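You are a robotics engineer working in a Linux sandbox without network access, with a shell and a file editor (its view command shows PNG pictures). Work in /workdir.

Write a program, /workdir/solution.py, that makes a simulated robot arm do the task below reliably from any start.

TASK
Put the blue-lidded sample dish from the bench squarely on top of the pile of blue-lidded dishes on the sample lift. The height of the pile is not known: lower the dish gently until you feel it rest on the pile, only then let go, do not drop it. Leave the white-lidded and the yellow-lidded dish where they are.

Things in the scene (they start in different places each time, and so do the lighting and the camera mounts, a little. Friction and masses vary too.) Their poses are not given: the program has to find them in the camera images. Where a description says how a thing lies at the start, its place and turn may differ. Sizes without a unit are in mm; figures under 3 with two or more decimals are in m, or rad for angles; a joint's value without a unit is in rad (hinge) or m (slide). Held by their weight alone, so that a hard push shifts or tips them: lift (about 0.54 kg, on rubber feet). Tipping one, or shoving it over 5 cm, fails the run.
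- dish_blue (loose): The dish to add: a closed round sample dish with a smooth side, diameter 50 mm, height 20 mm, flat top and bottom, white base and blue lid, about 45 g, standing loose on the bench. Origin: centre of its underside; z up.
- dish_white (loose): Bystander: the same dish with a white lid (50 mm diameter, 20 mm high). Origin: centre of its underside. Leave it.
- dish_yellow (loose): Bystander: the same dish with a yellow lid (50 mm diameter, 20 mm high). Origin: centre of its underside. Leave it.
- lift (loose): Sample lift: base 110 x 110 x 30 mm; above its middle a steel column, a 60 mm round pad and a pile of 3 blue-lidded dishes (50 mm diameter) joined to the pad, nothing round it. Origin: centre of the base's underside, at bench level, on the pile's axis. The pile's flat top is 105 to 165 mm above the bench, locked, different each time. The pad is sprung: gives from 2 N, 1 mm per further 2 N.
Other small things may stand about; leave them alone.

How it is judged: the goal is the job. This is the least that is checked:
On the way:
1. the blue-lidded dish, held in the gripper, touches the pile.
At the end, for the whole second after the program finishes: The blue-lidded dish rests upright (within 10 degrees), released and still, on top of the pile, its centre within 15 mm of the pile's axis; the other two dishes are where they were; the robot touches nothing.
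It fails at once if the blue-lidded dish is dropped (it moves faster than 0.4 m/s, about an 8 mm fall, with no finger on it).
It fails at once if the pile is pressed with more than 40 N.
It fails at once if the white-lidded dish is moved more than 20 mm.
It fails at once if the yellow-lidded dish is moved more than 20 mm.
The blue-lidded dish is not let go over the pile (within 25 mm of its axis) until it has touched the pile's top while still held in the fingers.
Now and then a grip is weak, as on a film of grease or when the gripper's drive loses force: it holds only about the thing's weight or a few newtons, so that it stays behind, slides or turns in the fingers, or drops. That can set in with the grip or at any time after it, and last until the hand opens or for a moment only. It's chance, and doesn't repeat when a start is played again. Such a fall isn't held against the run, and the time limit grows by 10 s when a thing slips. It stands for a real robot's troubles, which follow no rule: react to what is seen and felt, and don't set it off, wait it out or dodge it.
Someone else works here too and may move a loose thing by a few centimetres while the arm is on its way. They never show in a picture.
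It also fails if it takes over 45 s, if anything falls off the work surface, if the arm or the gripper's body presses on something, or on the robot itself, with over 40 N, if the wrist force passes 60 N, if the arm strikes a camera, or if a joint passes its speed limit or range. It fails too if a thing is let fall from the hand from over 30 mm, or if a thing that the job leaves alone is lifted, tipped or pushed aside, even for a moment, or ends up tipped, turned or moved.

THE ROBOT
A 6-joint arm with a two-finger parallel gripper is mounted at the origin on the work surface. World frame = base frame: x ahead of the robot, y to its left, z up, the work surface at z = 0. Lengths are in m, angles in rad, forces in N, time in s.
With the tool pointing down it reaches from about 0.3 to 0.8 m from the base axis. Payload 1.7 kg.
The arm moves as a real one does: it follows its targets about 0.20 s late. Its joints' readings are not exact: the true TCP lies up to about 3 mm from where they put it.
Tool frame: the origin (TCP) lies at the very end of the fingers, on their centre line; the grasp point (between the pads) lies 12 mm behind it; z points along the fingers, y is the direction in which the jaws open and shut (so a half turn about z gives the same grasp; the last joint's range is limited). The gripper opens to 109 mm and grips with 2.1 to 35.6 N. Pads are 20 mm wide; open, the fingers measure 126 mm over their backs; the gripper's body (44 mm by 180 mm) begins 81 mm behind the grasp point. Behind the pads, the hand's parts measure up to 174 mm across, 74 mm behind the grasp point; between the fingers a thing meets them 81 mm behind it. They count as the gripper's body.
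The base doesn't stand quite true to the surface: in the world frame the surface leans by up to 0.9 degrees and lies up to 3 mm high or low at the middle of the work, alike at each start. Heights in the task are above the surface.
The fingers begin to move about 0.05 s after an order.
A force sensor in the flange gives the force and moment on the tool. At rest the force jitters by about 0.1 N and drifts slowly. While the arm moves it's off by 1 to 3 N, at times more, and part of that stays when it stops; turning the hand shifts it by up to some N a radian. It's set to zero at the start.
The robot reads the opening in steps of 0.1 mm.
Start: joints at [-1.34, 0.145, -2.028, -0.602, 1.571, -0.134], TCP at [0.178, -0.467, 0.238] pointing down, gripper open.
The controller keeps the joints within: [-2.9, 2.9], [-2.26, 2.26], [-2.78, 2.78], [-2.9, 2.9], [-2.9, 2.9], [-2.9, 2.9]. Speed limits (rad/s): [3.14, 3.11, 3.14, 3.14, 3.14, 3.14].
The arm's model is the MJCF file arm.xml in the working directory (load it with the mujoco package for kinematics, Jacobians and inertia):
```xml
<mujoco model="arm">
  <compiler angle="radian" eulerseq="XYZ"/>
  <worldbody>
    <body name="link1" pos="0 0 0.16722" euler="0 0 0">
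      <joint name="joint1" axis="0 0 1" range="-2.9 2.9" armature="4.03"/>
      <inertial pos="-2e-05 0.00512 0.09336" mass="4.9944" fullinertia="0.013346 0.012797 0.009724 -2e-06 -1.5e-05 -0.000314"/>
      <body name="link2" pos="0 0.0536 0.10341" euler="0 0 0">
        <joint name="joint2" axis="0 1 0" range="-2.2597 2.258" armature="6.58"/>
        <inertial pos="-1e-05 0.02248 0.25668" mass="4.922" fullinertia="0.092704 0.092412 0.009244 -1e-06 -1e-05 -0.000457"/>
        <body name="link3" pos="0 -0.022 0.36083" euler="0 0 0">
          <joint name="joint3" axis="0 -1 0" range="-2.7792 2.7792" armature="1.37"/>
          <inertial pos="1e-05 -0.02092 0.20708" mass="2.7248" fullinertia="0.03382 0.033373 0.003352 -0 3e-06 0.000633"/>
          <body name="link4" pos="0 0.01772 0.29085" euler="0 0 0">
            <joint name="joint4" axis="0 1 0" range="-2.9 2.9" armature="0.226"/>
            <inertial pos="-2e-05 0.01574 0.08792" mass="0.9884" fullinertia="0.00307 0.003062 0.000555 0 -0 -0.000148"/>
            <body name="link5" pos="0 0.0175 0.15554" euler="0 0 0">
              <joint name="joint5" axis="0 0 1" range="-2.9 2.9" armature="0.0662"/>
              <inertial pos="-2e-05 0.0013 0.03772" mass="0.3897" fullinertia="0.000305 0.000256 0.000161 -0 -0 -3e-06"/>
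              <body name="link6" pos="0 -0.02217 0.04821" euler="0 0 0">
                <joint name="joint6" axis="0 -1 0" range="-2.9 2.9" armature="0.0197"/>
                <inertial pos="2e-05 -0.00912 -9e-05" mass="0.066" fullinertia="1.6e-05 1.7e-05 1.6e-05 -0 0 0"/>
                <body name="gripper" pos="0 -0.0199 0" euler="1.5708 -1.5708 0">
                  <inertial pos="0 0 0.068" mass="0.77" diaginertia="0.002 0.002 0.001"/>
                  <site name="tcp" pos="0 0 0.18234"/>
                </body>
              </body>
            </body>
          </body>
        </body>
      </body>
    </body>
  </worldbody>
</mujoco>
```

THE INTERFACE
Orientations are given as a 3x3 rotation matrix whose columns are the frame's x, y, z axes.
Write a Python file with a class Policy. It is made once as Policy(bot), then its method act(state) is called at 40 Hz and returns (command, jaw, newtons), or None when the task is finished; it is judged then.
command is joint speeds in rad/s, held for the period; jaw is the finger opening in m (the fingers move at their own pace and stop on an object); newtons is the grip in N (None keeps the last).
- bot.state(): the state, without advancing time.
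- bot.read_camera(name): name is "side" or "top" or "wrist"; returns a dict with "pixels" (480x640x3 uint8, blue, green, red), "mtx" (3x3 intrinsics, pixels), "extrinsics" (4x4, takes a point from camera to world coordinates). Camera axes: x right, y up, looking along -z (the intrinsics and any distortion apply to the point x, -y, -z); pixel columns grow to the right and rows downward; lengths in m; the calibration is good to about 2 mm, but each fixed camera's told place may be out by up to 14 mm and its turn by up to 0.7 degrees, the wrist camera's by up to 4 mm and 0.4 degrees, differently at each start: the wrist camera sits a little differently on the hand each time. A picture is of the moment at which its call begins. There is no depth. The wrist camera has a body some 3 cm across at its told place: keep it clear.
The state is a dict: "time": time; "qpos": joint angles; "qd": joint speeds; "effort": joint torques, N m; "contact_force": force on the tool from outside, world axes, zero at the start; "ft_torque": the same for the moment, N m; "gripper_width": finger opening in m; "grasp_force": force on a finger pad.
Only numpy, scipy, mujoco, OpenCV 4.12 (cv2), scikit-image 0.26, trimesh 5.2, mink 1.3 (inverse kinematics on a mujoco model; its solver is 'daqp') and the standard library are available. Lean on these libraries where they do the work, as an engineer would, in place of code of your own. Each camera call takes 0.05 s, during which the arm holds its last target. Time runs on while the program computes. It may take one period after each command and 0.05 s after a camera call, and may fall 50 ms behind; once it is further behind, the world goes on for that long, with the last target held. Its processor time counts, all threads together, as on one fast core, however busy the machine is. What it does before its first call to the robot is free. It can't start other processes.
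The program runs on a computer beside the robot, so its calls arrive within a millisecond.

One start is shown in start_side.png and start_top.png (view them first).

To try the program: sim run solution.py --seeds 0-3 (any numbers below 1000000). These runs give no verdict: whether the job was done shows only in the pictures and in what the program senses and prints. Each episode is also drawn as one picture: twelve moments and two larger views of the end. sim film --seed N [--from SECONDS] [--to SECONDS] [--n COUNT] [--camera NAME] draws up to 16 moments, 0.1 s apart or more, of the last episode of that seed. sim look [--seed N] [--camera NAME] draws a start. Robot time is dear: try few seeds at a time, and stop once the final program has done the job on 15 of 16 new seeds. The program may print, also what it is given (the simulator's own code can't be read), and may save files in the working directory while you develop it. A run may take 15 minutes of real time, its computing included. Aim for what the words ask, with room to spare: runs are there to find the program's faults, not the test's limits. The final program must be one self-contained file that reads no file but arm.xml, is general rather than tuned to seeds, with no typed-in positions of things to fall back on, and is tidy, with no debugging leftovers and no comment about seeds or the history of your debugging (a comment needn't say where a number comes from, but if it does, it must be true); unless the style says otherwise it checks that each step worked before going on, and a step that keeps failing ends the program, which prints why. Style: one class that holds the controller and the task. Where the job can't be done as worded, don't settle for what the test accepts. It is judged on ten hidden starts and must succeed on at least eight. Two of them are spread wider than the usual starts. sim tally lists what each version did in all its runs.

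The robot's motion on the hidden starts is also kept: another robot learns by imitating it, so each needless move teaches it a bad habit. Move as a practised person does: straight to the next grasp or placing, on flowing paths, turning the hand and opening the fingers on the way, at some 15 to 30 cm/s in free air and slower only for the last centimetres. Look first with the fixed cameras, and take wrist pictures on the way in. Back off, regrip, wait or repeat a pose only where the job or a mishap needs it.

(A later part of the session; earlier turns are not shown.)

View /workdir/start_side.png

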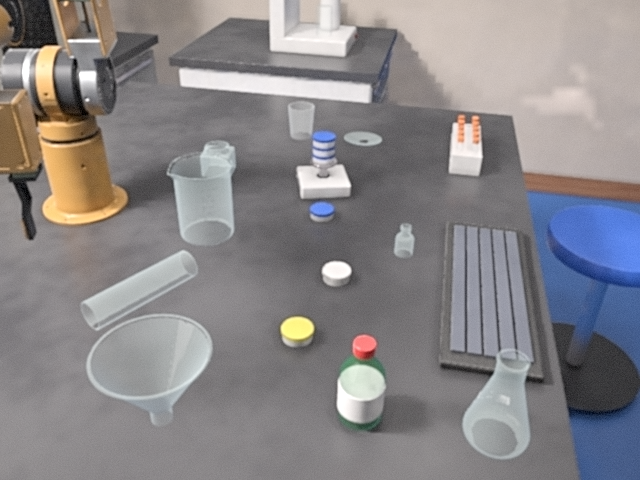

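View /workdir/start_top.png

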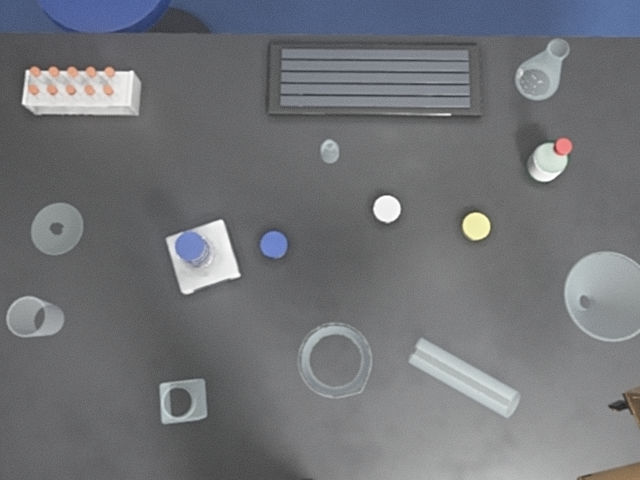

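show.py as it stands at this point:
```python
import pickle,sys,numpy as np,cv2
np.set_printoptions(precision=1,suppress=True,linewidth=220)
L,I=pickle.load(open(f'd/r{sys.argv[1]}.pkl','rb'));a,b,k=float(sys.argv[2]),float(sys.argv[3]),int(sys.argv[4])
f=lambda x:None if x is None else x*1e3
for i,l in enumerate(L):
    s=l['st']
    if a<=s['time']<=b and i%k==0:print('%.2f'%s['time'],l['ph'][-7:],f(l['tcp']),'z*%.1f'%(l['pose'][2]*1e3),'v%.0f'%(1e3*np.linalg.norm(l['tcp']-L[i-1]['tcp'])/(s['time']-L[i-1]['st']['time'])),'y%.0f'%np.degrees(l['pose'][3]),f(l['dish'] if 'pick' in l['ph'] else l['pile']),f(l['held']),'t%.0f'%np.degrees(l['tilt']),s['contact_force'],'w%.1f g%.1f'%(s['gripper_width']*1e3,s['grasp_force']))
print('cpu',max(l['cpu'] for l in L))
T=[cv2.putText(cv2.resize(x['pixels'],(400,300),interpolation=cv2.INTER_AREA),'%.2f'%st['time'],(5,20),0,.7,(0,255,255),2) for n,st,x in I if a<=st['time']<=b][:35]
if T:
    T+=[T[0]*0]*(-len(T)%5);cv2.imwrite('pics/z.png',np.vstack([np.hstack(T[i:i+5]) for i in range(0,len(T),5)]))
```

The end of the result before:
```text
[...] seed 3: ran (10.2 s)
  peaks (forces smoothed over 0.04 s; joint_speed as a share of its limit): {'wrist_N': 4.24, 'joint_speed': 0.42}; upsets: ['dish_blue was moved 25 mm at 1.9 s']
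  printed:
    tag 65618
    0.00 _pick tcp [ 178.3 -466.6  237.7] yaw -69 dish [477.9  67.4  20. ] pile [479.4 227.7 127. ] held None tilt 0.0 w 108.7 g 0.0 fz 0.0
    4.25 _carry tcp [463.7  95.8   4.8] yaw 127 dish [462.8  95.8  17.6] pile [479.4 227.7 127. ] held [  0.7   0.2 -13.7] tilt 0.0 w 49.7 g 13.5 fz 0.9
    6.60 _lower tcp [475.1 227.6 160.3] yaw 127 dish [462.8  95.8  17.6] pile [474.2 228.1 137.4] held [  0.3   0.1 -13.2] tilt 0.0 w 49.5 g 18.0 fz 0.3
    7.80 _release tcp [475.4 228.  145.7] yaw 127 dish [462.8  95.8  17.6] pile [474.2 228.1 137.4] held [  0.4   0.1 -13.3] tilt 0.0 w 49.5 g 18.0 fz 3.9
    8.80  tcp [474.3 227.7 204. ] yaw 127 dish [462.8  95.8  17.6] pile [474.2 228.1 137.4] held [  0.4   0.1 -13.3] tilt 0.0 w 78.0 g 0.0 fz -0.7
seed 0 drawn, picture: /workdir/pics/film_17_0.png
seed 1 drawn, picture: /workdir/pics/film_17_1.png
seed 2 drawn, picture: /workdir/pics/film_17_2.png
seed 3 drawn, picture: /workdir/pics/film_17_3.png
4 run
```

```bash
cd /workdir; python show.py 65618 0 10 3 | cut -c1-150;  python show.py 44636 3.2 8.6 2
```

View /workdir/pics/z.png

View /workdir/pics/film_17_2.png

```text
0.00 _pick [ 178.3 -466.6  237.7] z*237.7 v-86 y-69 [477.9  67.4  20. ] None t0 [0. 0. 0.] w108.7 g0.0
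0.17 _pick [ 178.3 -466.6  237.7] z*237.7 v0 y-67 [477.9  67.4  20. ] None t0 [-0.2  0.1  0. ] w107.6 g0.0
0.25 _pick [ 178.3 -466.5  238.1] z*237.7 v11 y-63 [477.9  67.4  20. ] None t0 [-0.9 -0.1 -0.2] w99.1 g0.0
0.33 _pick [ 179.7 -463.3  237.9] z*237.7 v70 y-56 [477.9  67.4  20. ] None t0 [-1.3 -1.1 -1.4] w88.0 g0.0
0.40 _pick [ 183.8 -455.7  237.6] z*237.7 v138 y-48 [477.9  67.4  20. ] None t0 [-1.  -0.8 -0.7] w80.1 g0.0
0.47 _pick [ 190.7 -443.6  237.5] z*237.7 v209 y-40 [477.9  67.4  20. ] None t0 [-1.  -3.4 -0.2] w78.4 g0.0
0.55 _pick [ 199.9 -427.9  237.7] z*237.7 v257 y-32 [477.9  67.4  20. ] None t0 [-0.4 -0.   1.1] w78.0 g0.0
0.62 _pick [ 210.3 -410.1  238.2] z*237.7 v281 y-24 [477.9  67.4  20. ] None t0 [-1.2  0.3  2.1] w78.0 g0.0
0.70 _pick [ 221.2 -391.4  238.6] z*237.7 v292 y-16 [477.9  67.4  20. ] None t0 [-0.   0.9  0. ] w78.0 g0.0
0.78 _pick [ 232.3 -372.3  238.9] z*237.7 v295 y-7 [477.9  67.4  20. ] None t0 [-1.5 -1.1 -2.3] w78.0 g0.0
0.85 _pick [ 243.5 -353.2  239.3] z*237.7 v295 y1 [477.9  67.4  20. ] None t0 [-0.8  3.7 -1.8] w78.0 g0.0
0.93 _pick [ 254.8 -334.1  239.8] z*237.7 v295 y9 [477.9  67.4  20. ] None t0 [-1.4 -0.1 -0.9] w78.0 g0.0
1.00 _pick [ 266.3 -315.2  240.5] z*237.7 v296 y17 [477.9  67.4  20. ] None t0 [-1.6  0.6 -1.2] w78.0 g0.0
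1.07 _pick [ 277.7 -296.   241. ] z*237.7 v300 y25 [477.9  67.4  20. ] None t0 [-1.4  0.1 -2.3] w78.0 g0.0
1.15 _pick [ 288.9 -276.4  241. ] z*237.7 v301 y33 [477.9  67.4  20. ] None t0 [-2.2  0.1 -1.1] w78.0 g0.0
1.23 _pick [ 300.  -256.7  241. ] z*237.7 v301 y42 [477.9  67.4  20. ] None t0 [-2.  -1.1 -0.8] w78.0 g0.0
1.30 _pick [ 311.2 -237.1  241. ] z*237.7 v301 y50 [477.9  67.4  20. ] None t0 [-1.7 -1.4 -0.6] w78.0 g0.0
1.38 _pick [ 322.3 -217.5  241. ] z*237.7 v301 y58 [477.9  67.4  20. ] None t0 [-2.3 -1.3  1.5] w78.0 g0.0
1.45 _pick [ 333.4 -197.8  241. ] z*237.7 v301 y66 [477.9  67.4  20. ] None t0 [ 0.5 -1.6  0.2] w78.0 g0.0
1.52 _pick [ 344.3 -178.   241. ] z*237.7 v302 y72 [477.9  67.4  20. ] None t0 [-2.9 -3.2 -1. ] w78.0 g0.0
1.60 _pick [ 354.2 -157.5  240.6] z*237.7 v304 y78 [477.9  67.4  20. ] None t0 [-2.7 -2.6  2.6] w78.0 g0.0
1.68 _pick [ 363.8 -137.1  239.5] z*235.8 v300 y82 [477.9  67.4  20. ] None t0 [-0.6 -1.8  0.6] w78.0 g0.0
1.75 _pick [ 374.1 -117.2  238.9] z*227.8 v298 y86 [477.9  67.4  20. ] None t0 [-0.7 -2.6  1.3] w78.0 g0.0
1.88 _pick [392.5 -85.  235.4] z*214.7 v98 y88 [477.9  67.4  20. ] None t0 [-0.3 -2.  -1.6] w78.0 g0.0
1.95 _pick [401.  -68.7 229.7] z*199.4 v242 y89 [477.9  67.4  20. ] None t0 [-0.9 -4.  -0.2] w78.0 g0.0
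2.08 _pick [417.6 -43.4 217.5] z*183.4 v95 y91 [459.6 101.2  12.2] None t0 [-2.9 -0.4  0.7] w78.0 g0.0
2.15 _pick [426.  -28.9 207. ] z*171.7 v252 y93 [459.6 101.2  12.2] None t0 [-2.7 -1.4  0.5] w78.0 g0.0
2.27 _pick [438.8  -3.4 189.1] z*160.4 v95 y99 [459.3  99.4  14.5] None t0 [ 0.6 -0.5 -0.8] w78.0 g0.0
2.35 _pick [443.3  11.7 178.5] z*146.7 v235 y105 [459.3  99.4  14.5] None t0 [-0.8 -0.2 -0.9] w78.0 g0.0
2.48 _pick [451.2  35.5 164.7] z*131.6 v79 y111 [459.6  98.   15.3] None t0 [-1.1 -1.9  0.4] w78.0 g0.0
2.55 _pick [453.1  47.8 154.3] z*116.1 v203 y116 [459.6  98.   15.3] None t0 [-2.9 -2.1  0.2] w78.0 g0.0
2.67 _pick [457.1  65.  136.6] z*101.0 v70 y120 [460.2  97.1  15.9] None t0 [-0.5 -0.6 -2.1] w78.0 g0.0
2.75 _pick [457.6  73.  124.4] z*86.9 v181 y123 [460.2  97.1  15.9] None t0 [-0.6 -1.8 -0.5] w78.0 g0.0
2.88 _pick [460.2  83.  106.2] z*72.3 v58 y125 [460.9  96.5  16.5] None t0 [-1.1 -2.9 -0.9] w78.0 g0.0
2.95 _pick [460.4  87.2  94.8] z*57.9 v150 y126 [460.9  96.5  16.5] None t0 [-2.  -2.1 -1.4] w78.0 g0.0
3.08 _pick [462.6  91.8  77.3] z*46.0 v53 y126 [461.5  96.1  16.9] None t0 [-3.2 -2.7  0.4] w78.0 g0.0
3.15 _pick [462.3  93.3  65.9] z*36.3 v141 y127 [461.5  96.1  16.9] None t0 [-2.1 -1.1 -0.6] w78.0 g0.0
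3.27 _pick [462.6  94.6  50.7] z*28.3 v41 y127 [461.9  96.   17.2] None t0 [-1.  -0.8 -0.8] w78.0 g0.0
3.35 _pick [461.8  94.9  42.3] z*21.8 v101 y127 [461.9  96.   17.2] None t0 [-1.4 -2.2 -1.2] w78.0 g0.0
3.48 _pick [461.2  95.1  31.5] z*16.4 v29 y127 [462.3  96.   17.6] None t0 [-0.8 -1.2  0.2] w78.0 g0.0
3.55 _pick [460.8  95.2  25.9] z*12.1 v66 y127 [462.3  96.   17.6] None t0 [-2.1 -0.7  0. ] w78.0 g0.0
3.67 _pick [462.3  95.6  18.8] z*8.5 v19 y127 [462.5  95.5  17.6] None t0 [-1.7 -1.9 -0.4] w78.0 g0.0
3.75 _pick [462.4  95.7  14.8] z*6.1 v49 y127 [462.5  95.5  17.6] None t0 [-1.3 -1.  -0.1] w78.0 g0.0
3.88 _pick [462.8  95.8  10. ] z*4.8 v12 y127 [462.8  95.8  17.6] None t0 [-1.5 -1.6 -0.6] w78.0 g0.0
3.95 _pick [462.8  95.8   7.9] z*4.1 v25 y127 [462.8  95.8  17.6] None t0 [-0.8 -1.5 -0.3] w78.0 g0.0
4.03 _pick [463.   95.8   6.5] z*3.8 v15 y127 [462.8  95.8  17.6] None t0 [-0.9 -1.8 -0.3] w78.0 g0.0
4.10 _pick [463.2  95.8   5.7] z*3.7 v10 y127 [462.8  95.8  17.6] None t0 [-1.6 -1.6  0.2] w71.6 g0.0
4.17 _pick [463.4  95.8   5.2] z*3.7 v6 y127 [462.8  95.8  17.6] None t0 [-1.1 -1.6 -0.1] w61.0 g0.0
4.25 _carry [463.7  95.8   4.8] z*4.3 v9 y127 [479.4 227.7 127. ] [  0.7   0.2 -13.7] t0 [-1.  -0.3  0.9] w49.7 g13.5
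4.38 _carry [463.8  95.9   4.8] z*10.6 v1 y127 [479.4 227.7 127. ] [  0.7   0.2 -13.7] t0 [-2.1 -2.1  2.5] w49.5 g18.0
4.45 _carry [464.   95.9   6. ] z*23.2 v45 y127 [479.4 227.7 127. ] [  0.3   0.  -13.4] t0 [-1.8 -1.9 -0.9] w49.5 g18.0
4.58 _carry [464.5  95.9  10.6] z*40.4 v82 y127 [479.4 227.7 127. ] [  0.3   0.  -13.4] t0 [-1.6 -1.2 -1.3] w49.5 g18.0
4.65 _carry [465.3  97.   25.5] z*58.4 v402 y127 [479.4 227.7 127. ] [  0.3   0.  -13.4] t0 [-1.2 -1.6 -1.7] w49.5 g18.0
4.78 _carry [466.2  99.7  38.7] z*76.4 v181 y127 [479.4 227.7 127. ] [  0.3   0.  -13.4] t0 [-1.6 -2.  -1.6] w49.5 g18.0
4.85 _carry [464.5 106.2  58.3] z*94.4 v507 y127 [479.4 227.7 127. ] [  0.3   0.1 -13.2] t0 [-1.7 -1.  -3.6] w49.5 g18.0
4.97 _carry [465.9 111.3  72.8] z*112.4 v206 y127 [479.4 227.7 127. ] [  0.3   0.1 -13.2] t0 [-2.1 -1.3 -1.1] w49.5 g18.0
5.05 _carry [466.6 119.8  94.3] z*130.4 v552 y127 [479.4 227.7 127. ] [  0.4   0.1 -13.4] t0 [-0.7 -2.7 -2.2] w49.5 g18.0
5.17 _carry [468.  125.5 108.8] z*147.8 v207 y127 [479.4 227.7 127. ] [  0.4   0.1 -13.4] t0 [-0.8 -3.  -1.1] w49.5 g18.0
5.25 _carry [468.7 135.  130.1] z*162.4 v560 y127 [474.3 232.1 138.1] [  0.3   0.1 -13.3] t0 [-0.7 -3.9 -1.1] w49.5 g18.0
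5.38 _carry [470.2 141.6 143.8] z*174.3 v196 y127 [474.3 232.1 138.1] [  0.3   0.1 -13.3] t0 [-0.1 -2.  -0.5] w49.5 g18.0
5.45 _carry [471.3 154.7 161.7] z*181.1 v540 y127 [473.9 231.1 137.5] [  0.4   0.1 -13.4] t0 [-0.4 -2.9 -0.4] w49.5 g18.0
5.58 _carry [472.6 165.5 171.1] z*184.7 v182 y127 [473.9 231.1 137.5] [  0.4   0.1 -13.4] t0 [-0.3 -2.1 -0.4] w49.5 g18.0
5.65 _carry [473.2 183.4 180.2] z*186.9 v477 y127 [473.8 230.2 137.4] [  0.2   0.1 -13.2] t0 [-0.5 -1.8  0.1] w49.5 g18.0
5.78 _carry [473.5 193.7 184.1] z*188.1 v136 y127 [473.8 230.2 137.4] [  0.2   0.1 -13.2] t0 [-0.3 -2.3 -1.2] w49.5 g18.0
5.85 _carry [474.  207.3 189.1] z*188.1 v333 y127 [473.9 229.1 137.4] [  0.2   0.2 -13.3] t0 [-1.7 -2.1 -1.1] w49.5 g18.0
5.97 _carry [474.2 213.8 190.1] z*182.7 v77 y127 [473.9 229.1 137.4] [  0.2   0.2 -13.3] t0 [-0.6 -1.1 -0.9] w49.5 g18.0
6.05 _carry [473.7 220.9 187.2] z*175.1 v190 y127 [474.1 228.5 137.4] [  0.9   0.1 -14.3] t0 [-1.4 -2.1  0.5] w49.5 g18.0
6.17 _carry [473.  223.6 182.2] z*168.8 v65 y127 [474.1 228.5 137.4] [  0.9   0.1 -14.3] t0 [-1.6 -2.5 -0.8] w49.5 g18.0
6.25 _carry [476.1 226.8 176.7] z*163.6 v168 y127 [474.2 228.1 137.4] [  0.6   0.1 -13.8] t0 [-1.8 -1.6 -0.2] w49.5 g18.0
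6.38 _carry [476.  227.3 171.6] z*159.4 v71 y127 [474.2 228.1 137.4] [  0.6   0.1 -13.8] t0 [-1.3 -1.  -1.8] w49.5 g18.0
6.45 _carry [475.4 227.5 164.7] z*156.0 v154 y127 [474.2 228.1 137.4] [  0.3   0.1 -13.2] t0 [-1.1 -2.1 -0.6] w49.5 g18.0
6.58 _carry [475.2 227.5 161.2] z*154.1 v43 y127 [474.2 228.1 137.4] [  0.3   0.1 -13.2] t0 [-1.3 -1.4 -0.4] w49.5 g18.0
6.65 _lower [475.1 227.7 157.4] z*153.0 v83 y127 [474.2 228.1 137.4] [  0.5   0.1 -13.5] t0 [-1.  -0.9 -0.7] w49.5 g18.0
6.78 _lower [475.  227.8 155.8] z*151.9 v19 y127 [474.2 228.1 137.4] [  0.5   0.1 -13.5] t0 [-1.  -1.4 -0.5] w49.5 g18.0
6.85 _lower [475.  227.9 154.1] z*150.7 v36 y127 [474.2 228.1 137.4] [  0.6   0.1 -13.8] t0 [-1.7 -1.8 -1.1] w49.5 g18.0
6.97 _lower [475.  227.9 153.2] z*149.6 v13 y127 [474.2 228.1 137.4] [  0.6   0.1 -13.8] t0 [-1.4 -1.6 -0.9] w49.5 g18.0
7.05 _lower [475.  227.9 151.7] z*148.5 v35 y127 [474.2 228.1 137.4] [  0.7   0.1 -13.8] t0 [-1.1 -1.9 -0.5] w49.5 g18.0
7.17 _lower [474.9 227.9 150.7] z*147.4 v13 y127 [474.2 228.1 137.4] [  0.7   0.1 -13.8] t0 [-1.5 -2.2 -1. ] w49.5 g18.0
7.25 _lower [474.9 227.9 149.3] z*146.2 v34 y127 [474.2 228.1 137.4] [  0.6   0.1 -13.8] t0 [-0.6 -2.  -0.8] w49.5 g18.0
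7.38 _lower [474.9 227.9 148.4] z*145.1 v12 y127 [474.2 228.1 137.4] [  0.6   0.1 -13.8] t0 [-1.6 -2.  -0.6] w49.5 g18.0
7.45 _lower [474.9 227.9 147. ] z*144.0 v31 y127 [474.2 228.1 137.4] [  0.4   0.1 -13.3] t0 [-1.5 -1.7 -0.8] w49.5 g18.0
7.58 _lower [475.3 228.  146.6] z*142.9 v7 y127 [474.2 228.1 137.4] [  0.4   0.1 -13.3] t0 [-1.8 -2.3  2.1] w49.5 g18.0
7.65 _lower [475.4 228.1 146. ] z*145.4 v8 y127 [474.2 228.1 137.4] [  0.4   0.1 -13.3] t0 [-2.1 -2.6  3.6] w49.5 g18.0
7.72 _lower [475.4 228.  145.7] z*145.4 v1 y127 [474.2 228.1 137.4] [  0.4   0.1 -13.3] t0 [-1.7 -2.3  4.2] w49.5 g18.0
7.80 release [475.4 228.  145.7] z*145.4 v0 y127 [474.2 228.1 137.4] [  0.4   0.1 -13.3] t0 [-1.5 -2.3  3.9] w49.5 g18.0
7.88 release [475.3 228.  145.6] z*145.4 v5 y127 [474.2 228.1 137.4] [  0.4   0.1 -13.3] t0 [-0.9 -2.1  0.4] w50.7 g0.0
7.95 release [475.3 228.  145.6] z*145.4 v2 y127 [474.2 228.1 137.4] [  0.4   0.1 -13.3] t0 [-1.3 -1.8 -0.5] w59.2 g0.0
8.03 release [475.3 228.  145.6] z*149.6 v2 y127 [474.2 228.1 137.4] [  0.4   0.1 -13.3] t0 [-1.  -1.6  0.3] w70.4 g0.0
8.10 release [474.8 227.9 145.2] z*160.1 v20 y127 [474.2 228.1 137.4] [  0.4   0.1 -13.3] t0 [-0.7 -1.8 -0.4] w76.4 g0.0
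8.18 release [472.7 227.1 145.1] z*173.5 v39 y127 [474.2 228.1 137.4] [  0.4   0.1 -13.3] t0 [-0.8 -2.5 -1.7] w77.7 g0.0
8.25 release [471.3 226.7 150.2] z*184.0 v100 y127 [474.2 228.1 137.4] [  0.4   0.1 -13.3] t0 [-2.  -1.1 -1.9] w77.9 g0.0
8.32 release [472.  226.9 160.8] z*191.9 v154 y127 [474.2 228.1 137.4] [  0.4   0.1 -13.3] t0 [-1.  -2.2 -0.6] w78.0 g0.0
8.40 release [472.9 227.2 172.3] z*197.5 v150 y127 [474.2 228.1 137.4] [  0.4   0.1 -13.3] t0 [-1.7 -3.7  0.2] w78.0 g0.0
8.47 release [473.4 227.4 182.2] z*201.2 v122 y127 [474.2 228.1 137.4] [  0.4   0.1 -13.3] t0 [-1.1 -1.9  0.2] w78.0 g0.0
8.55 release [473.5 227.4 189.7] z*203.3 v90 y127 [474.2 228.1 137.4] [  0.4   0.1 -13.3] t0 [-0.6 -2.  -0.9] w78.0 g0.0
8.62 release [473.5 227.4 195.2] z*204.4 v66 y127 [474.2 228.1 137.4] [  0.4   0.1 -13.3] t0 [-1.1 -1.5 -0.6] w78.0 g0.0
8.70 release [473.8 227.5 199.2] z*205.0 v48 y127 [474.2 228.1 137.4] [  0.4   0.1 -13.3] t0 [-1.3 -1.6 -0.6] w78.0 g0.0
8.78 release [474.1 227.6 201.8] z*205.2 v30 y127 [474.2 228.1 137.4] [  0.4   0.1 -13.3] t0 [-1.5 -1.2 -0.9] w78.0 g0.0
cpu 0.0836052490000001
3.25 _pick [ 580.3 -202.9   19.4] z*10.4 v16 y85 [ 579.8 -203.    21. ] None t0 [-1.8  0.8  0.5] w78.0 g0.0
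3.30 _pick [ 580.3 -202.9   17. ] z*9.1 v45 y85 [ 579.8 -203.    21. ] None t0 [-1.3  0.5  0.5] w78.0 g0.0
3.35 _pick [ 580.3 -202.9   15.1] z*8.3 v37 y85 [ 579.8 -203.    21. ] None t0 [-0.9  0.6  0.8] w78.0 g0.0
3.45 _pick [ 580.4 -203.    12.1] z*7.8 v9 y85 [ 579.8 -203.    21.2] None t0 [-1.9  1.4  0.2] w78.0 g0.0
3.50 _pick [ 580.4 -203.    10.9] z*7.5 v22 y85 [ 579.8 -203.    21.2] None t0 [-1.6  0.9  0.6] w78.0 g0.0
3.55 _pick [ 580.4 -203.    10.1] z*7.4 v15 y85 [ 579.8 -203.    21.2] None t0 [-1.4  0.9  0.5] w78.0 g0.0
3.60 _pick [ 580.5 -203.     9.5] z*7.3 v10 y85 [ 579.8 -203.    21.2] None t0 [-1.5  1.   0.9] w74.6 g0.0
3.65 _pick [ 580.5 -203.1    9.2] z*7.3 v7 y85 [ 579.8 -203.    21.2] None t0 [-1.6  0.7  0.5] w68.2 g0.0
3.70 _pick [ 580.6 -203.1    8.9] z*7.2 v5 y85 [ 579.8 -203.    21.2] None t0 [-1.7  0.9  0.8] w61.0 g0.0
3.75 _pick [ 580.6 -203.1    8.7] z*7.2 v4 y85 [ 579.8 -203.    21.2] None t0 [-1.9  1.1  0.9] w53.3 g0.0
3.85 _carry [ 580.8 -203.2    8.6] z*9.3 v1 y85 [512.  225.1 143.7] [  0.4   0.3 -13.5] t0 [-2.2  1.4  2.3] w49.5 g18.0
3.90 _carry [ 580.8 -203.2    8.6] z*14.2 v1 y85 [512.  225.1 143.7] [  0.4   0.3 -13.5] t0 [-2.1  1.2  2.1] w49.5 g18.0
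3.95 _carry [ 580.8 -203.2    8.6] z*21.9 v0 y85 [512.  225.1 143.7] [  0.4   0.3 -13.5] t0 [-2.1  1.4  2.3] w49.5 g18.0
4.05 _carry [ 581.  -203.3   10.4] z*32.2 v13 y85 [512.  225.1 143.7] [  0.2   0.5 -13.4] t0 [-0.4  0.4 -1.3] w49.5 g18.0
4.10 _carry [ 581.1 -203.3   13.6] z*44.0 v73 y85 [512.  225.1 143.7] [  0.2   0.5 -13.4] t0 [-1.4  0.7 -1.3] w49.5 g18.0
4.15 _carry [ 581.5 -203.5   18.5] z*56.0 v109 y85 [512.  225.1 143.7] [  0.2   0.5 -13.4] t0 [-2.6  1.2 -1.3] w49.5 g18.0
4.25 _carry [ 581.4 -202.4   34. ] z*68.0 v61 y85 [512.  225.1 143.7] [  0.1   0.4 -13.1] t0 [-1.1  1.3 -0.9] w49.8 g3.2
4.30 _carry [ 581.8 -200.7   43.3] z*80.0 v188 y85 [512.  225.1 143.7] [  0.1   0.4 -13.1] t0 [-0.7  1.1 -0.6] w49.4 g18.0
4.35 _carry [ 581.8 -197.9   51.8] z*92.0 v179 y85 [512.  225.1 143.7] [  0.1   0.4 -13.1] t0 [-2.1  0.6 -1.3] w49.4 g18.0
4.45 _carry [ 579.4 -185.5   69.3] z*104.0 v82 y85 [512.  225.1 143.7] [-1.2  0.9 -8.5] t0 [-1.6  2.3 -1.2] w49.4 g18.0
4.50 _carry [ 578.7 -177.9   78.9] z*116.0 v243 y85 [512.  225.1 143.7] [-1.2  0.9 -8.5] t0 [-3.7  2.7  1.6] w49.4 g18.0
4.55 _carry [ 577.8 -169.8   87.7] z*128.0 v242 y85 [512.  225.1 143.7] [-1.2  0.9 -8.5] t0 [-1.5  1.  -1.1] w49.4 g18.0
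4.65 _carry [ 574.1 -148.5  105.5] z*140.0 v101 y85 [512.  225.1 143.7] [-0.9  0.7 -8.9] t0 [-1.8  0.1  0.4] w49.4 g18.0
4.70 _carry [ 572.9 -137.7  115.3] z*152.0 v283 y85 [512.  225.1 143.7] [-0.9  0.7 -8.9] t0 [-1.4  0.2  1.1] w49.4 g18.0
4.75 _carry [ 571.6 -127.6  124.1] z*163.8 v268 y85 [512.  225.1 143.7] [-0.9  0.7 -8.9] t0 [-0.8  0.5 -0.4] w49.4 g18.0
4.85 _carry [ 567.5 -104.6  141.9] z*174.5 v104 y85 [512.  225.1 143.7] [-1.2  0.9 -8.4] t0 [-1.5  2.6 -2. ] w49.4 g18.0
4.90 _carry [566.2 -93.5 151.6] z*183.8 v287 y85 [512.  225.1 143.7] [-1.2  0.9 -8.4] t0 [-1.9  0.7 -0.6] w49.4 g18.0
4.95 _carry [564.8 -83.2 160.2] z*191.8 v267 y85 [512.  225.1 143.7] [-1.2  0.9 -8.4] t0 [-1.7  0.8 -1.5] w49.4 g18.0
5.05 _carry [560.9 -60.  176. ] z*198.6 v98 y85 [512.  225.1 143.7] [-1.3  0.9 -8.3] t0 [-3.1  1.4 -1.4] w49.4 g18.0
5.10 _carry [559.4 -48.8 183.7] z*204.3 v263 y85 [512.  225.1 143.7] [-1.3  0.9 -8.3] t0 [-0.4 -0.  -2.2] w49.4 g18.0
5.15 _carry [557.8 -38.5 190.1] z*208.8 v243 y85 [512.  225.1 143.7] [-1.3  0.9 -8.3] t0 [-2.5 -0.5 -1. ] w49.4 g18.0
5.25 _carry [553.9 -15.3 200.6] z*212.2 v89 y85 [512.  225.1 143.7] [-0.7  0.8 -9. ] t0 [-0.6  2.  -0.4] w49.4 g18.0
5.30 _carry [552.2  -4.1 205.3] z*214.7 v236 y85 [512.  225.1 143.7] [-0.7  0.8 -9. ] t0 [-2.2  1.8 -1.5] w49.4 g18.0
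5.35 _carry [550.5   6.3 209.1] z*216.5 v222 y85 [512.  225.1 143.7] [-0.7  0.8 -9. ] t0 [-1.9  1.1 -1. ] w49.4 g18.0
5.45 _carry [546.8  29.4 214.8] z*218.0 v84 y85 [512.  225.1 143.7] [-1.3  0.9 -8.2] t0 [-2.1  0.5 -0.9] w49.4 g18.0
5.50 _carry [545.1  40.6 217.1] z*219.0 v223 y85 [512.  225.1 143.7] [-1.3  0.9 -8.2] t0 [-3.5  1.1 -0.6] w49.4 g18.0
5.55 _carry [543.3  51.  218.7] z*219.6 v213 y85 [512.  225.1 143.7] [-1.3  0.9 -8.2] t0 [-2.6  0.9 -0.1] w49.4 g18.0
5.65 _carry [539.1  74.1 220.5] z*219.9 v83 y85 [512.  225.1 143.7] [-1.1  0.9 -8.4] t0 [-2.   1.9 -1.2] w49.4 g18.0
5.70 _carry [536.9  85.3 220.9] z*220.1 v220 y85 [512.  225.1 143.7] [-1.1  0.9 -8.4] t0 [-0.8  1.3 -0.1] w49.4 g18.0
5.75 _carry [534.6  95.6 221. ] z*220.2 v212 y85 [512.  225.1 143.7] [-1.1  0.9 -8.4] t0 [-0.9  0.1 -0.4] w49.4 g18.0
5.85 _carry [529.6 118.5 220.7] z*218.4 v81 y85 [493.4 218.5 136.9] [-0.7  0.7 -9. ] t0 [-2.3  0.2 -0.5] w49.4 g18.0
5.90 _carry [527.7 129.5 221.6] z*214.5 v215 y85 [493.4 218.5 136.9] [-0.7  0.7 -9. ] t0 [-1.4  0.1 -0.3] w49.4 g18.0
5.95 _carry [526.1 139.5 222.6] z*209.2 v202 y85 [493.4 218.5 136.9] [-0.7  0.7 -9. ] t0 [-1.9  0.6 -0.9] w49.4 g18.0
6.05 _carry [520.9 159.8 220.7] z*204.9 v71 y85 [494.4 216.9 138.4] [-0.5  0.7 -8.9] t0 [-3.5  1.9  1.1] w49.4 g18.0
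6.10 _carry [519.  168.9 219.4] z*201.7 v179 y85 [494.4 216.9 138.4] [-0.5  0.7 -8.9] t0 [-2.1  1.7 -0.6] w49.4 g18.0
6.15 _carry [516.7 176.4 217.1] z*199.3 v161 y85 [494.4 216.9 138.4] [-0.5  0.7 -8.9] t0 [-1.6  2.5 -0.2] w49.4 g18.0
6.25 _carry [510.2 189.2 209.5] z*197.5 v53 y85 [494.6 215.9 138.6] [-0.5  0.7 -9.2] t0 [-1.9  0.1 -0.2] w49.4 g18.0
6.30 _carry [507.1 194.2 205.8] z*196.4 v131 y85 [494.6 215.9 138.6] [-0.5  0.7 -9.2] t0 [-0.6  0.8 -1. ] w49.4 g18.0
6.35 _carry [504.7 198.3 203.1] z*193.2 v103 y85 [494.6 215.9 138.6] [-0.5  0.7 -9.2] t0 [-2.   2.7 -0.5] w49.4 g18.0
6.45 _carry [501.2 205.1 199.5] z*187.9 v26 y85 [495.  215.3 138.6] [-1.2  0.8 -8.3] t0 [-1.4  1.1  0.4] w49.4 g18.0
6.50 _carry [499.7 207.8 197.8] z*182.9 v66 y85 [495.  215.3 138.6] [-1.2  0.8 -8.3] t0 [-2.   0.4 -0.4] w49.4 g18.0
6.55 _carry [498.8 209.9 195.8] z*178.4 v59 y85 [495.  215.3 138.6] [-1.2  0.8 -8.3] t0 [-0.9  1.  -0.2] w49.4 g18.0
6.65 _carry [497.3 213.  189.3] z*174.5 v29 y85 [495.  215.3 138.6] [-1.   0.8 -8.5] t0 [-1.9  0.7 -1.1] w49.4 g18.0
6.70 _carry [496.3 213.9 185.2] z*171.1 v86 y85 [495.  215.3 138.6] [-1.   0.8 -8.5] t0 [-0.9  1.6 -1.4] w49.4 g18.0
6.75 _carry [495.7 214.5 181.6] z*168.1 v70 y85 [495.  215.3 138.6] [-1.   0.8 -8.5] t0 [-0.5  1.7 -0.3] w49.4 g18.0
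6.85 _carry [495.4 215.5 175.5] z*165.3 v20 y85 [495.  215.3 138.6] [-0.8  0.8 -8.9] t0 [-1.   1.2  0.4] w49.4 g18.0
6.90 _carry [495.1 215.7 172.7] z*163.0 v54 y85 [495.  215.3 138.6] [-0.8  0.8 -8.9] t0 [-1.9  1.2 -0.1] w49.4 g18.0
6.95 _carry [495.  215.9 170.5] z*161.1 v43 y85 [495.  215.3 138.6] [-0.8  0.8 -8.9] t0 [-1.6  1.4 -0.1] w49.4 g18.0
7.05 _carry [495.1 216.2 166.6] z*159.8 v13 y85 [495.  215.3 138.6] [-0.8  0.7 -8.9] t0 [-1.8  1.4 -0. ] w49.4 g18.0
7.10 _lower [495.  216.2 164.7] z*159.0 v36 y85 [495.  215.3 138.6] [-0.8  0.7 -8.9] t0 [-2.   1.2 -0. ] w49.4 g18.0
7.15 _lower [494.9 216.2 163.2] z*158.2 v28 y85 [495.  215.3 138.6] [-0.8  0.7 -8.9] t0 [-1.2  1.5  0.4] w49.4 g18.0
7.25 _lower [495.  216.3 161.2] z*157.5 v6 y85 [495.  215.3 138.6] [-0.3  0.6 -9.6] t0 [-2.5  1.1 -0. ] w49.4 g18.0
7.30 _lower [495.  216.3 160.4] z*156.7 v15 y85 [495.  215.3 138.6] [-0.3  0.6 -9.6] t0 [-1.9  1.2  0.2] w49.4 g18.0
7.35 _lower [495.  216.3 159.8] z*156.0 v11 y85 [495.  215.3 138.6] [-0.3  0.6 -9.6] t0 [-2.4  1.7 -0.2] w49.4 g18.0
7.45 _lower [495.1 216.4 158.7] z*155.2 v4 y85 [495.  215.3 138.6] [-1.2  0.7 -8.4] t0 [-1.8  1.3 -0.2] w49.4 g18.0
7.50 _lower [495.  216.4 158. ] z*154.5 v13 y85 [495.  215.3 138.6] [-1.2  0.7 -8.4] t0 [-1.9  1.4 -0.2] w49.4 g18.0
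7.55 _lower [495.  216.4 157.4] z*153.7 v11 y85 [495.  215.3 138.6] [-1.2  0.7 -8.4] t0 [-1.9  1.1  0. ] w49.4 g18.0
7.65 _lower [495.  216.4 156.2] z*153.0 v4 y85 [495.  215.3 138.6] [-1.   0.7 -8.7] t0 [-2.1  0.9 -0.2] w49.4 g18.0
7.70 _lower [495.  216.4 155.6] z*152.2 v13 y85 [495.  215.3 138.6] [-1.   0.7 -8.7] t0 [-1.7  1.4 -0.7] w49.4 g18.0
7.75 _lower [494.9 216.4 155. ] z*151.5 v11 y85 [495.  215.3 138.6] [-1.   0.7 -8.7] t0 [-1.8  1.1 -0.8] w49.4 g18.0
7.85 _lower [495.  216.4 153.9] z*150.7 v4 y85 [495.  215.3 138.6] [-0.8  0.7 -8.9] t0 [-2.2  1.  -0.4] w49.4 g18.0
7.90 _lower [494.9 216.4 153.3] z*150.0 v12 y85 [495.  215.3 138.6] [-0.8  0.7 -8.9] t0 [-2.5  0.8 -0.5] w49.4 g18.0
7.95 _lower [494.9 216.4 152.7] z*149.2 v11 y85 [495.  215.3 138.6] [-0.8  0.7 -8.9] t0 [-2.1  0.9 -0.1] w49.4 g18.0
8.05 _lower [495.3 216.5 152. ] z*151.0 v3 y85 [495.  215.3 138.6] [-0.5  0.7 -9.3] t0 [-2.2  1.2  3. ] w49.4 g18.0
8.10 _lower [495.4 216.5 151.6] z*151.0 v8 y85 [495.  215.3 138.6] [-0.5  0.7 -9.3] t0 [-2.2  0.9  4.3] w49.4 g18.0
8.15 _lower [495.4 216.5 151.3] z*151.0 v4 y85 [495.  215.3 138.6] [-0.5  0.7 -9.3] t0 [-1.9  1.2  3.9] w49.4 g18.0
8.20 _lower [495.4 216.5 151.4] z*151.0 v1 y85 [495.  215.3 138.6] [-0.5  0.7 -9.3] t0 [-2.1  1.2  4.1] w49.4 g18.0
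8.25 release [495.4 216.5 151.4] z*151.0 v0 y85 [495.  215.3 138.6] [-0.5  0.7 -9.3] t0 [-2.4  1.2  4. ] w49.4 g18.0
8.30 release [495.4 216.5 151.4] z*151.0 v0 y85 [495.  215.3 138.6] [-0.5  0.7 -9.3] t0 [-2.4  1.3  4.1] w49.4 g18.0
8.35 release [495.3 216.5 151.3] z*151.0 v0 y85 [495.  215.3 138.6] [-0.5  0.7 -9.3] t0 [-1.6  1.3  0.5] w52.9 g0.0
8.40 release [495.3 216.5 151.2] z*151.0 v3 y85 [495.  215.3 138.6] [-0.5  0.7 -9.3] t0 [-1.7  1.2  0.1] w59.2 g0.0
8.45 release [495.3 216.5 151.2] z*153.1 v2 y85 [495.  215.3 138.6] [-0.5  0.7 -9.3] t0 [-1.4  1.   0.1] w66.4 g0.0
8.50 release [495.3 216.5 151.3] z*158.0 v1 y85 [495.  215.3 138.6] [-0.5  0.7 -9.3] t0 [-1.3  1.1  0.1] w73.4 g0.0
8.55 release [495.2 216.4 151.1] z*165.7 v8 y85 [495.  215.3 138.6] [-0.5  0.7 -9.3] t0 [-0.9  1.3  0.4] w76.4 g0.0
8.60 release [493.9 216.  150.7] z*174.9 v33 y85 [495.  215.3 138.6] [-0.5  0.7 -9.3] t0 [-0.7  1.1 -0.8] w77.4 g0.0
cpu 0.074738894
```

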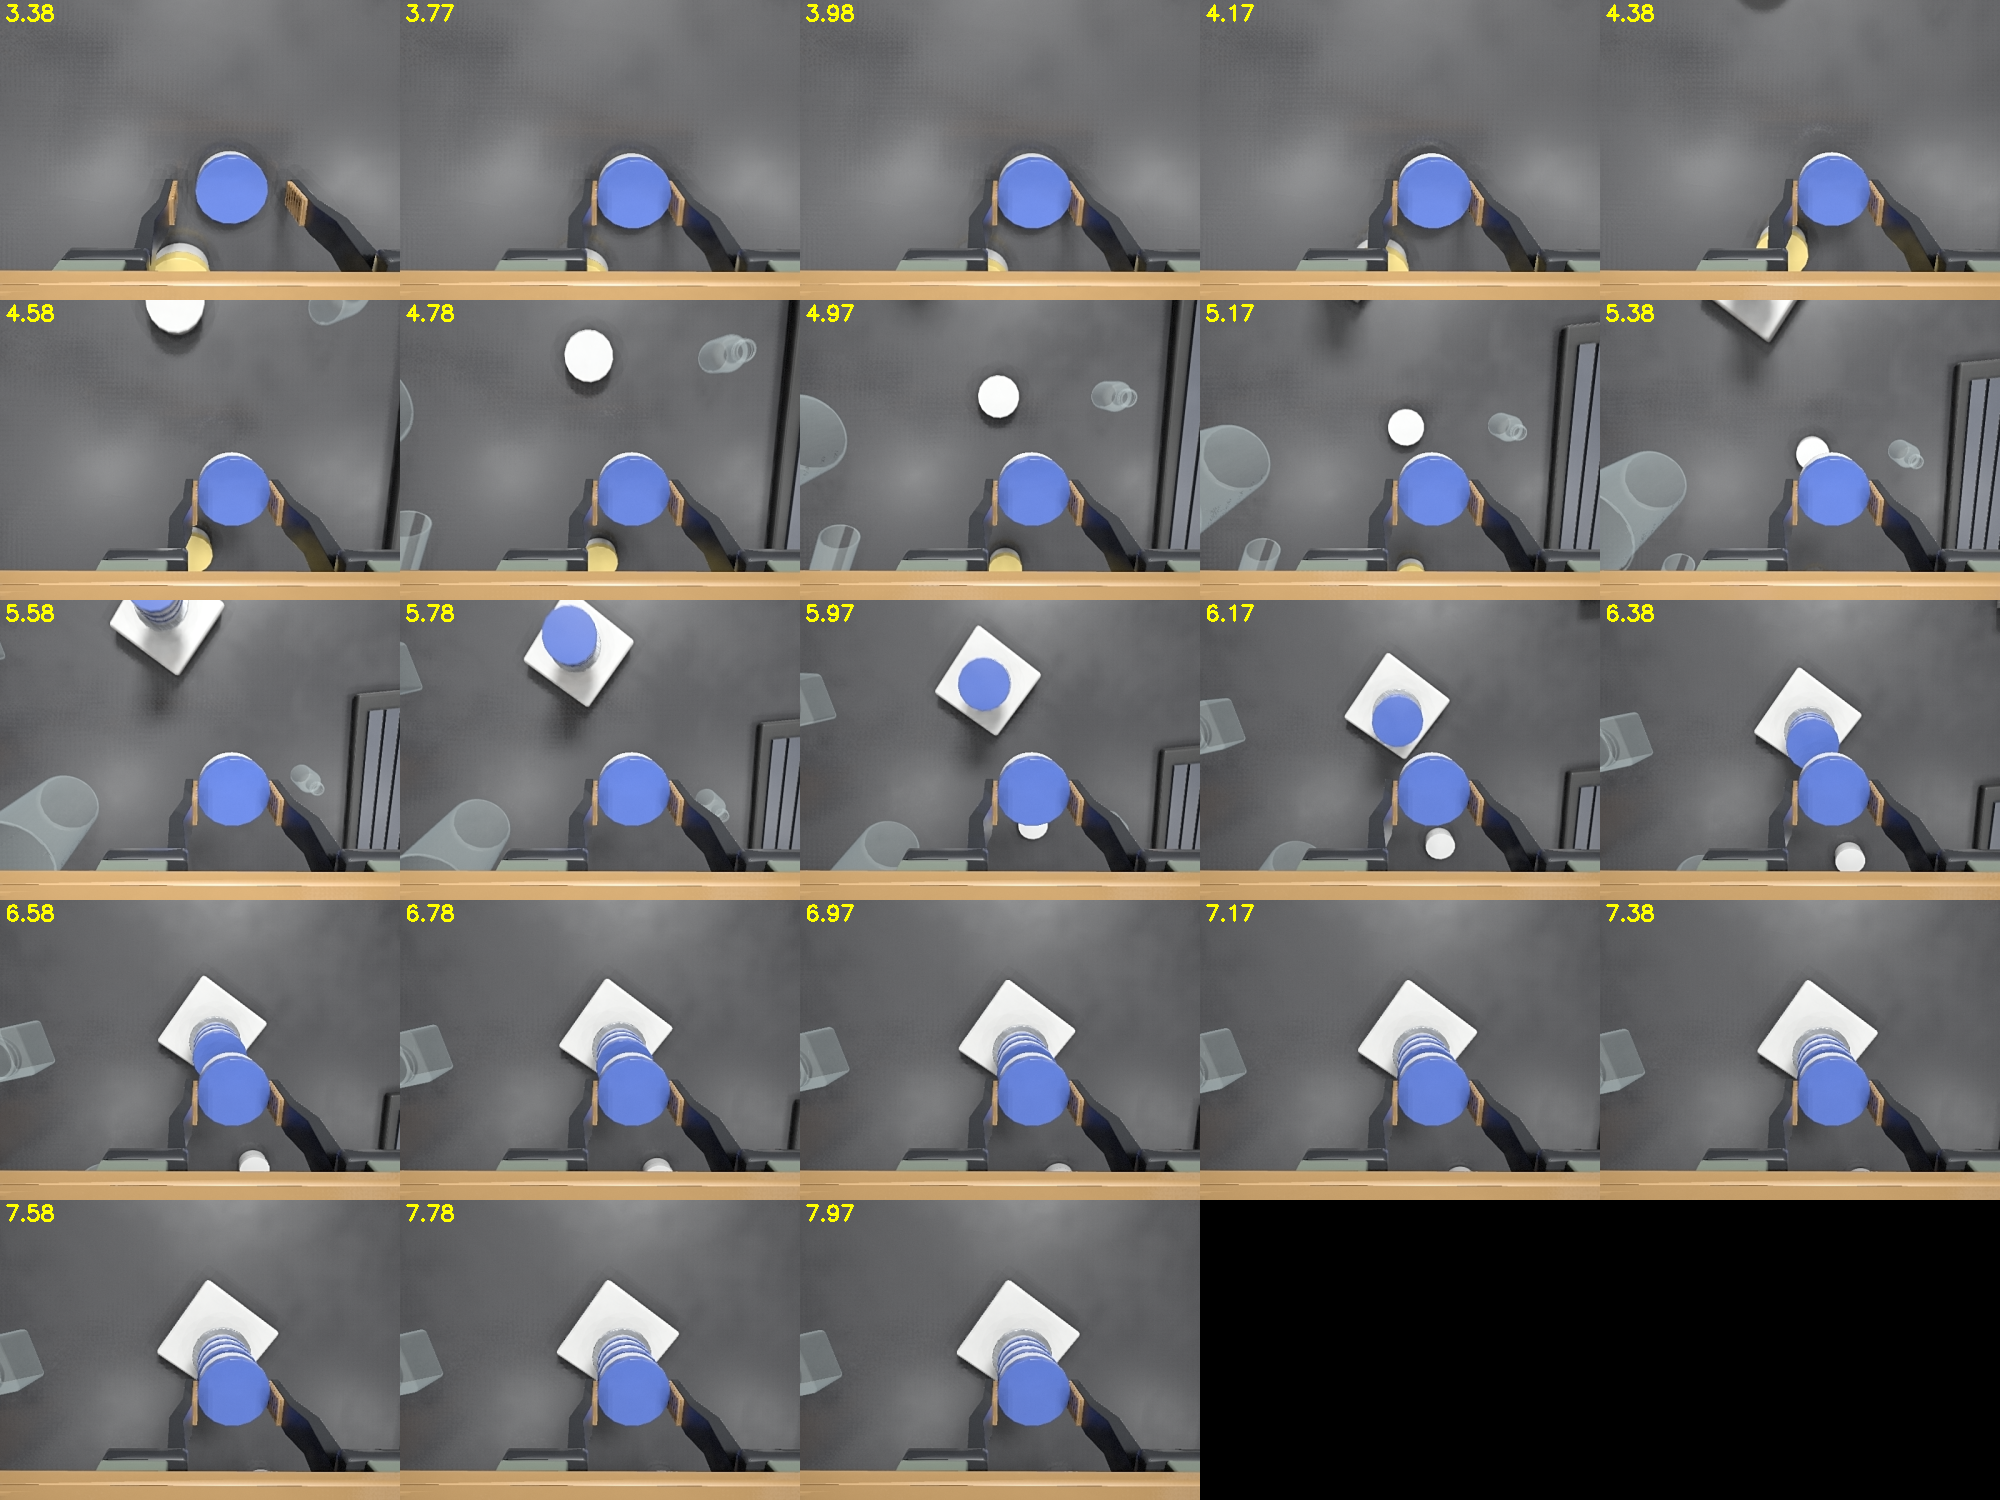

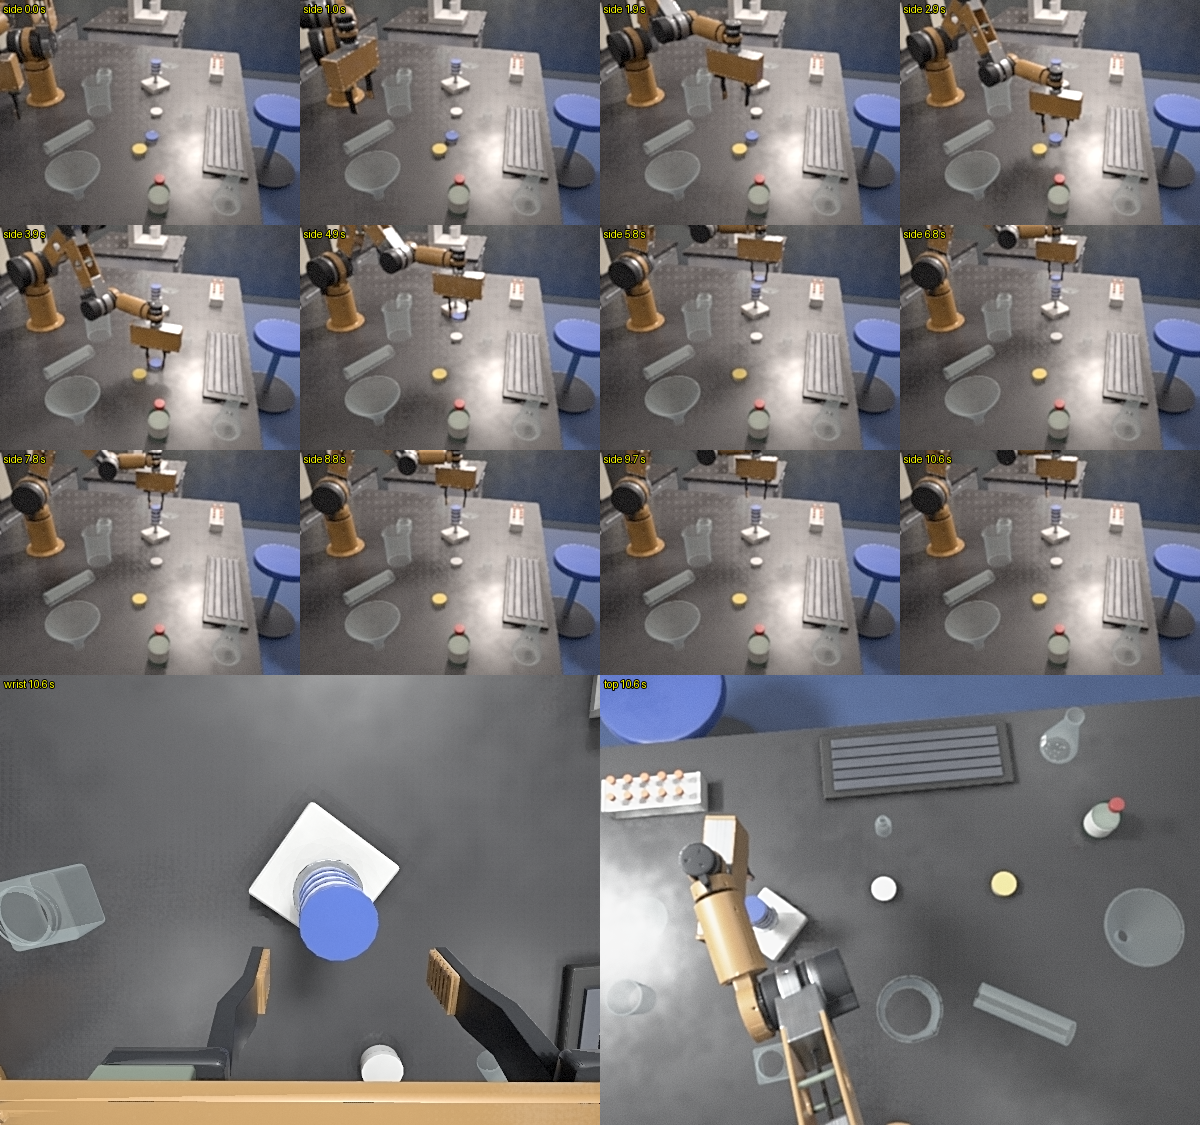

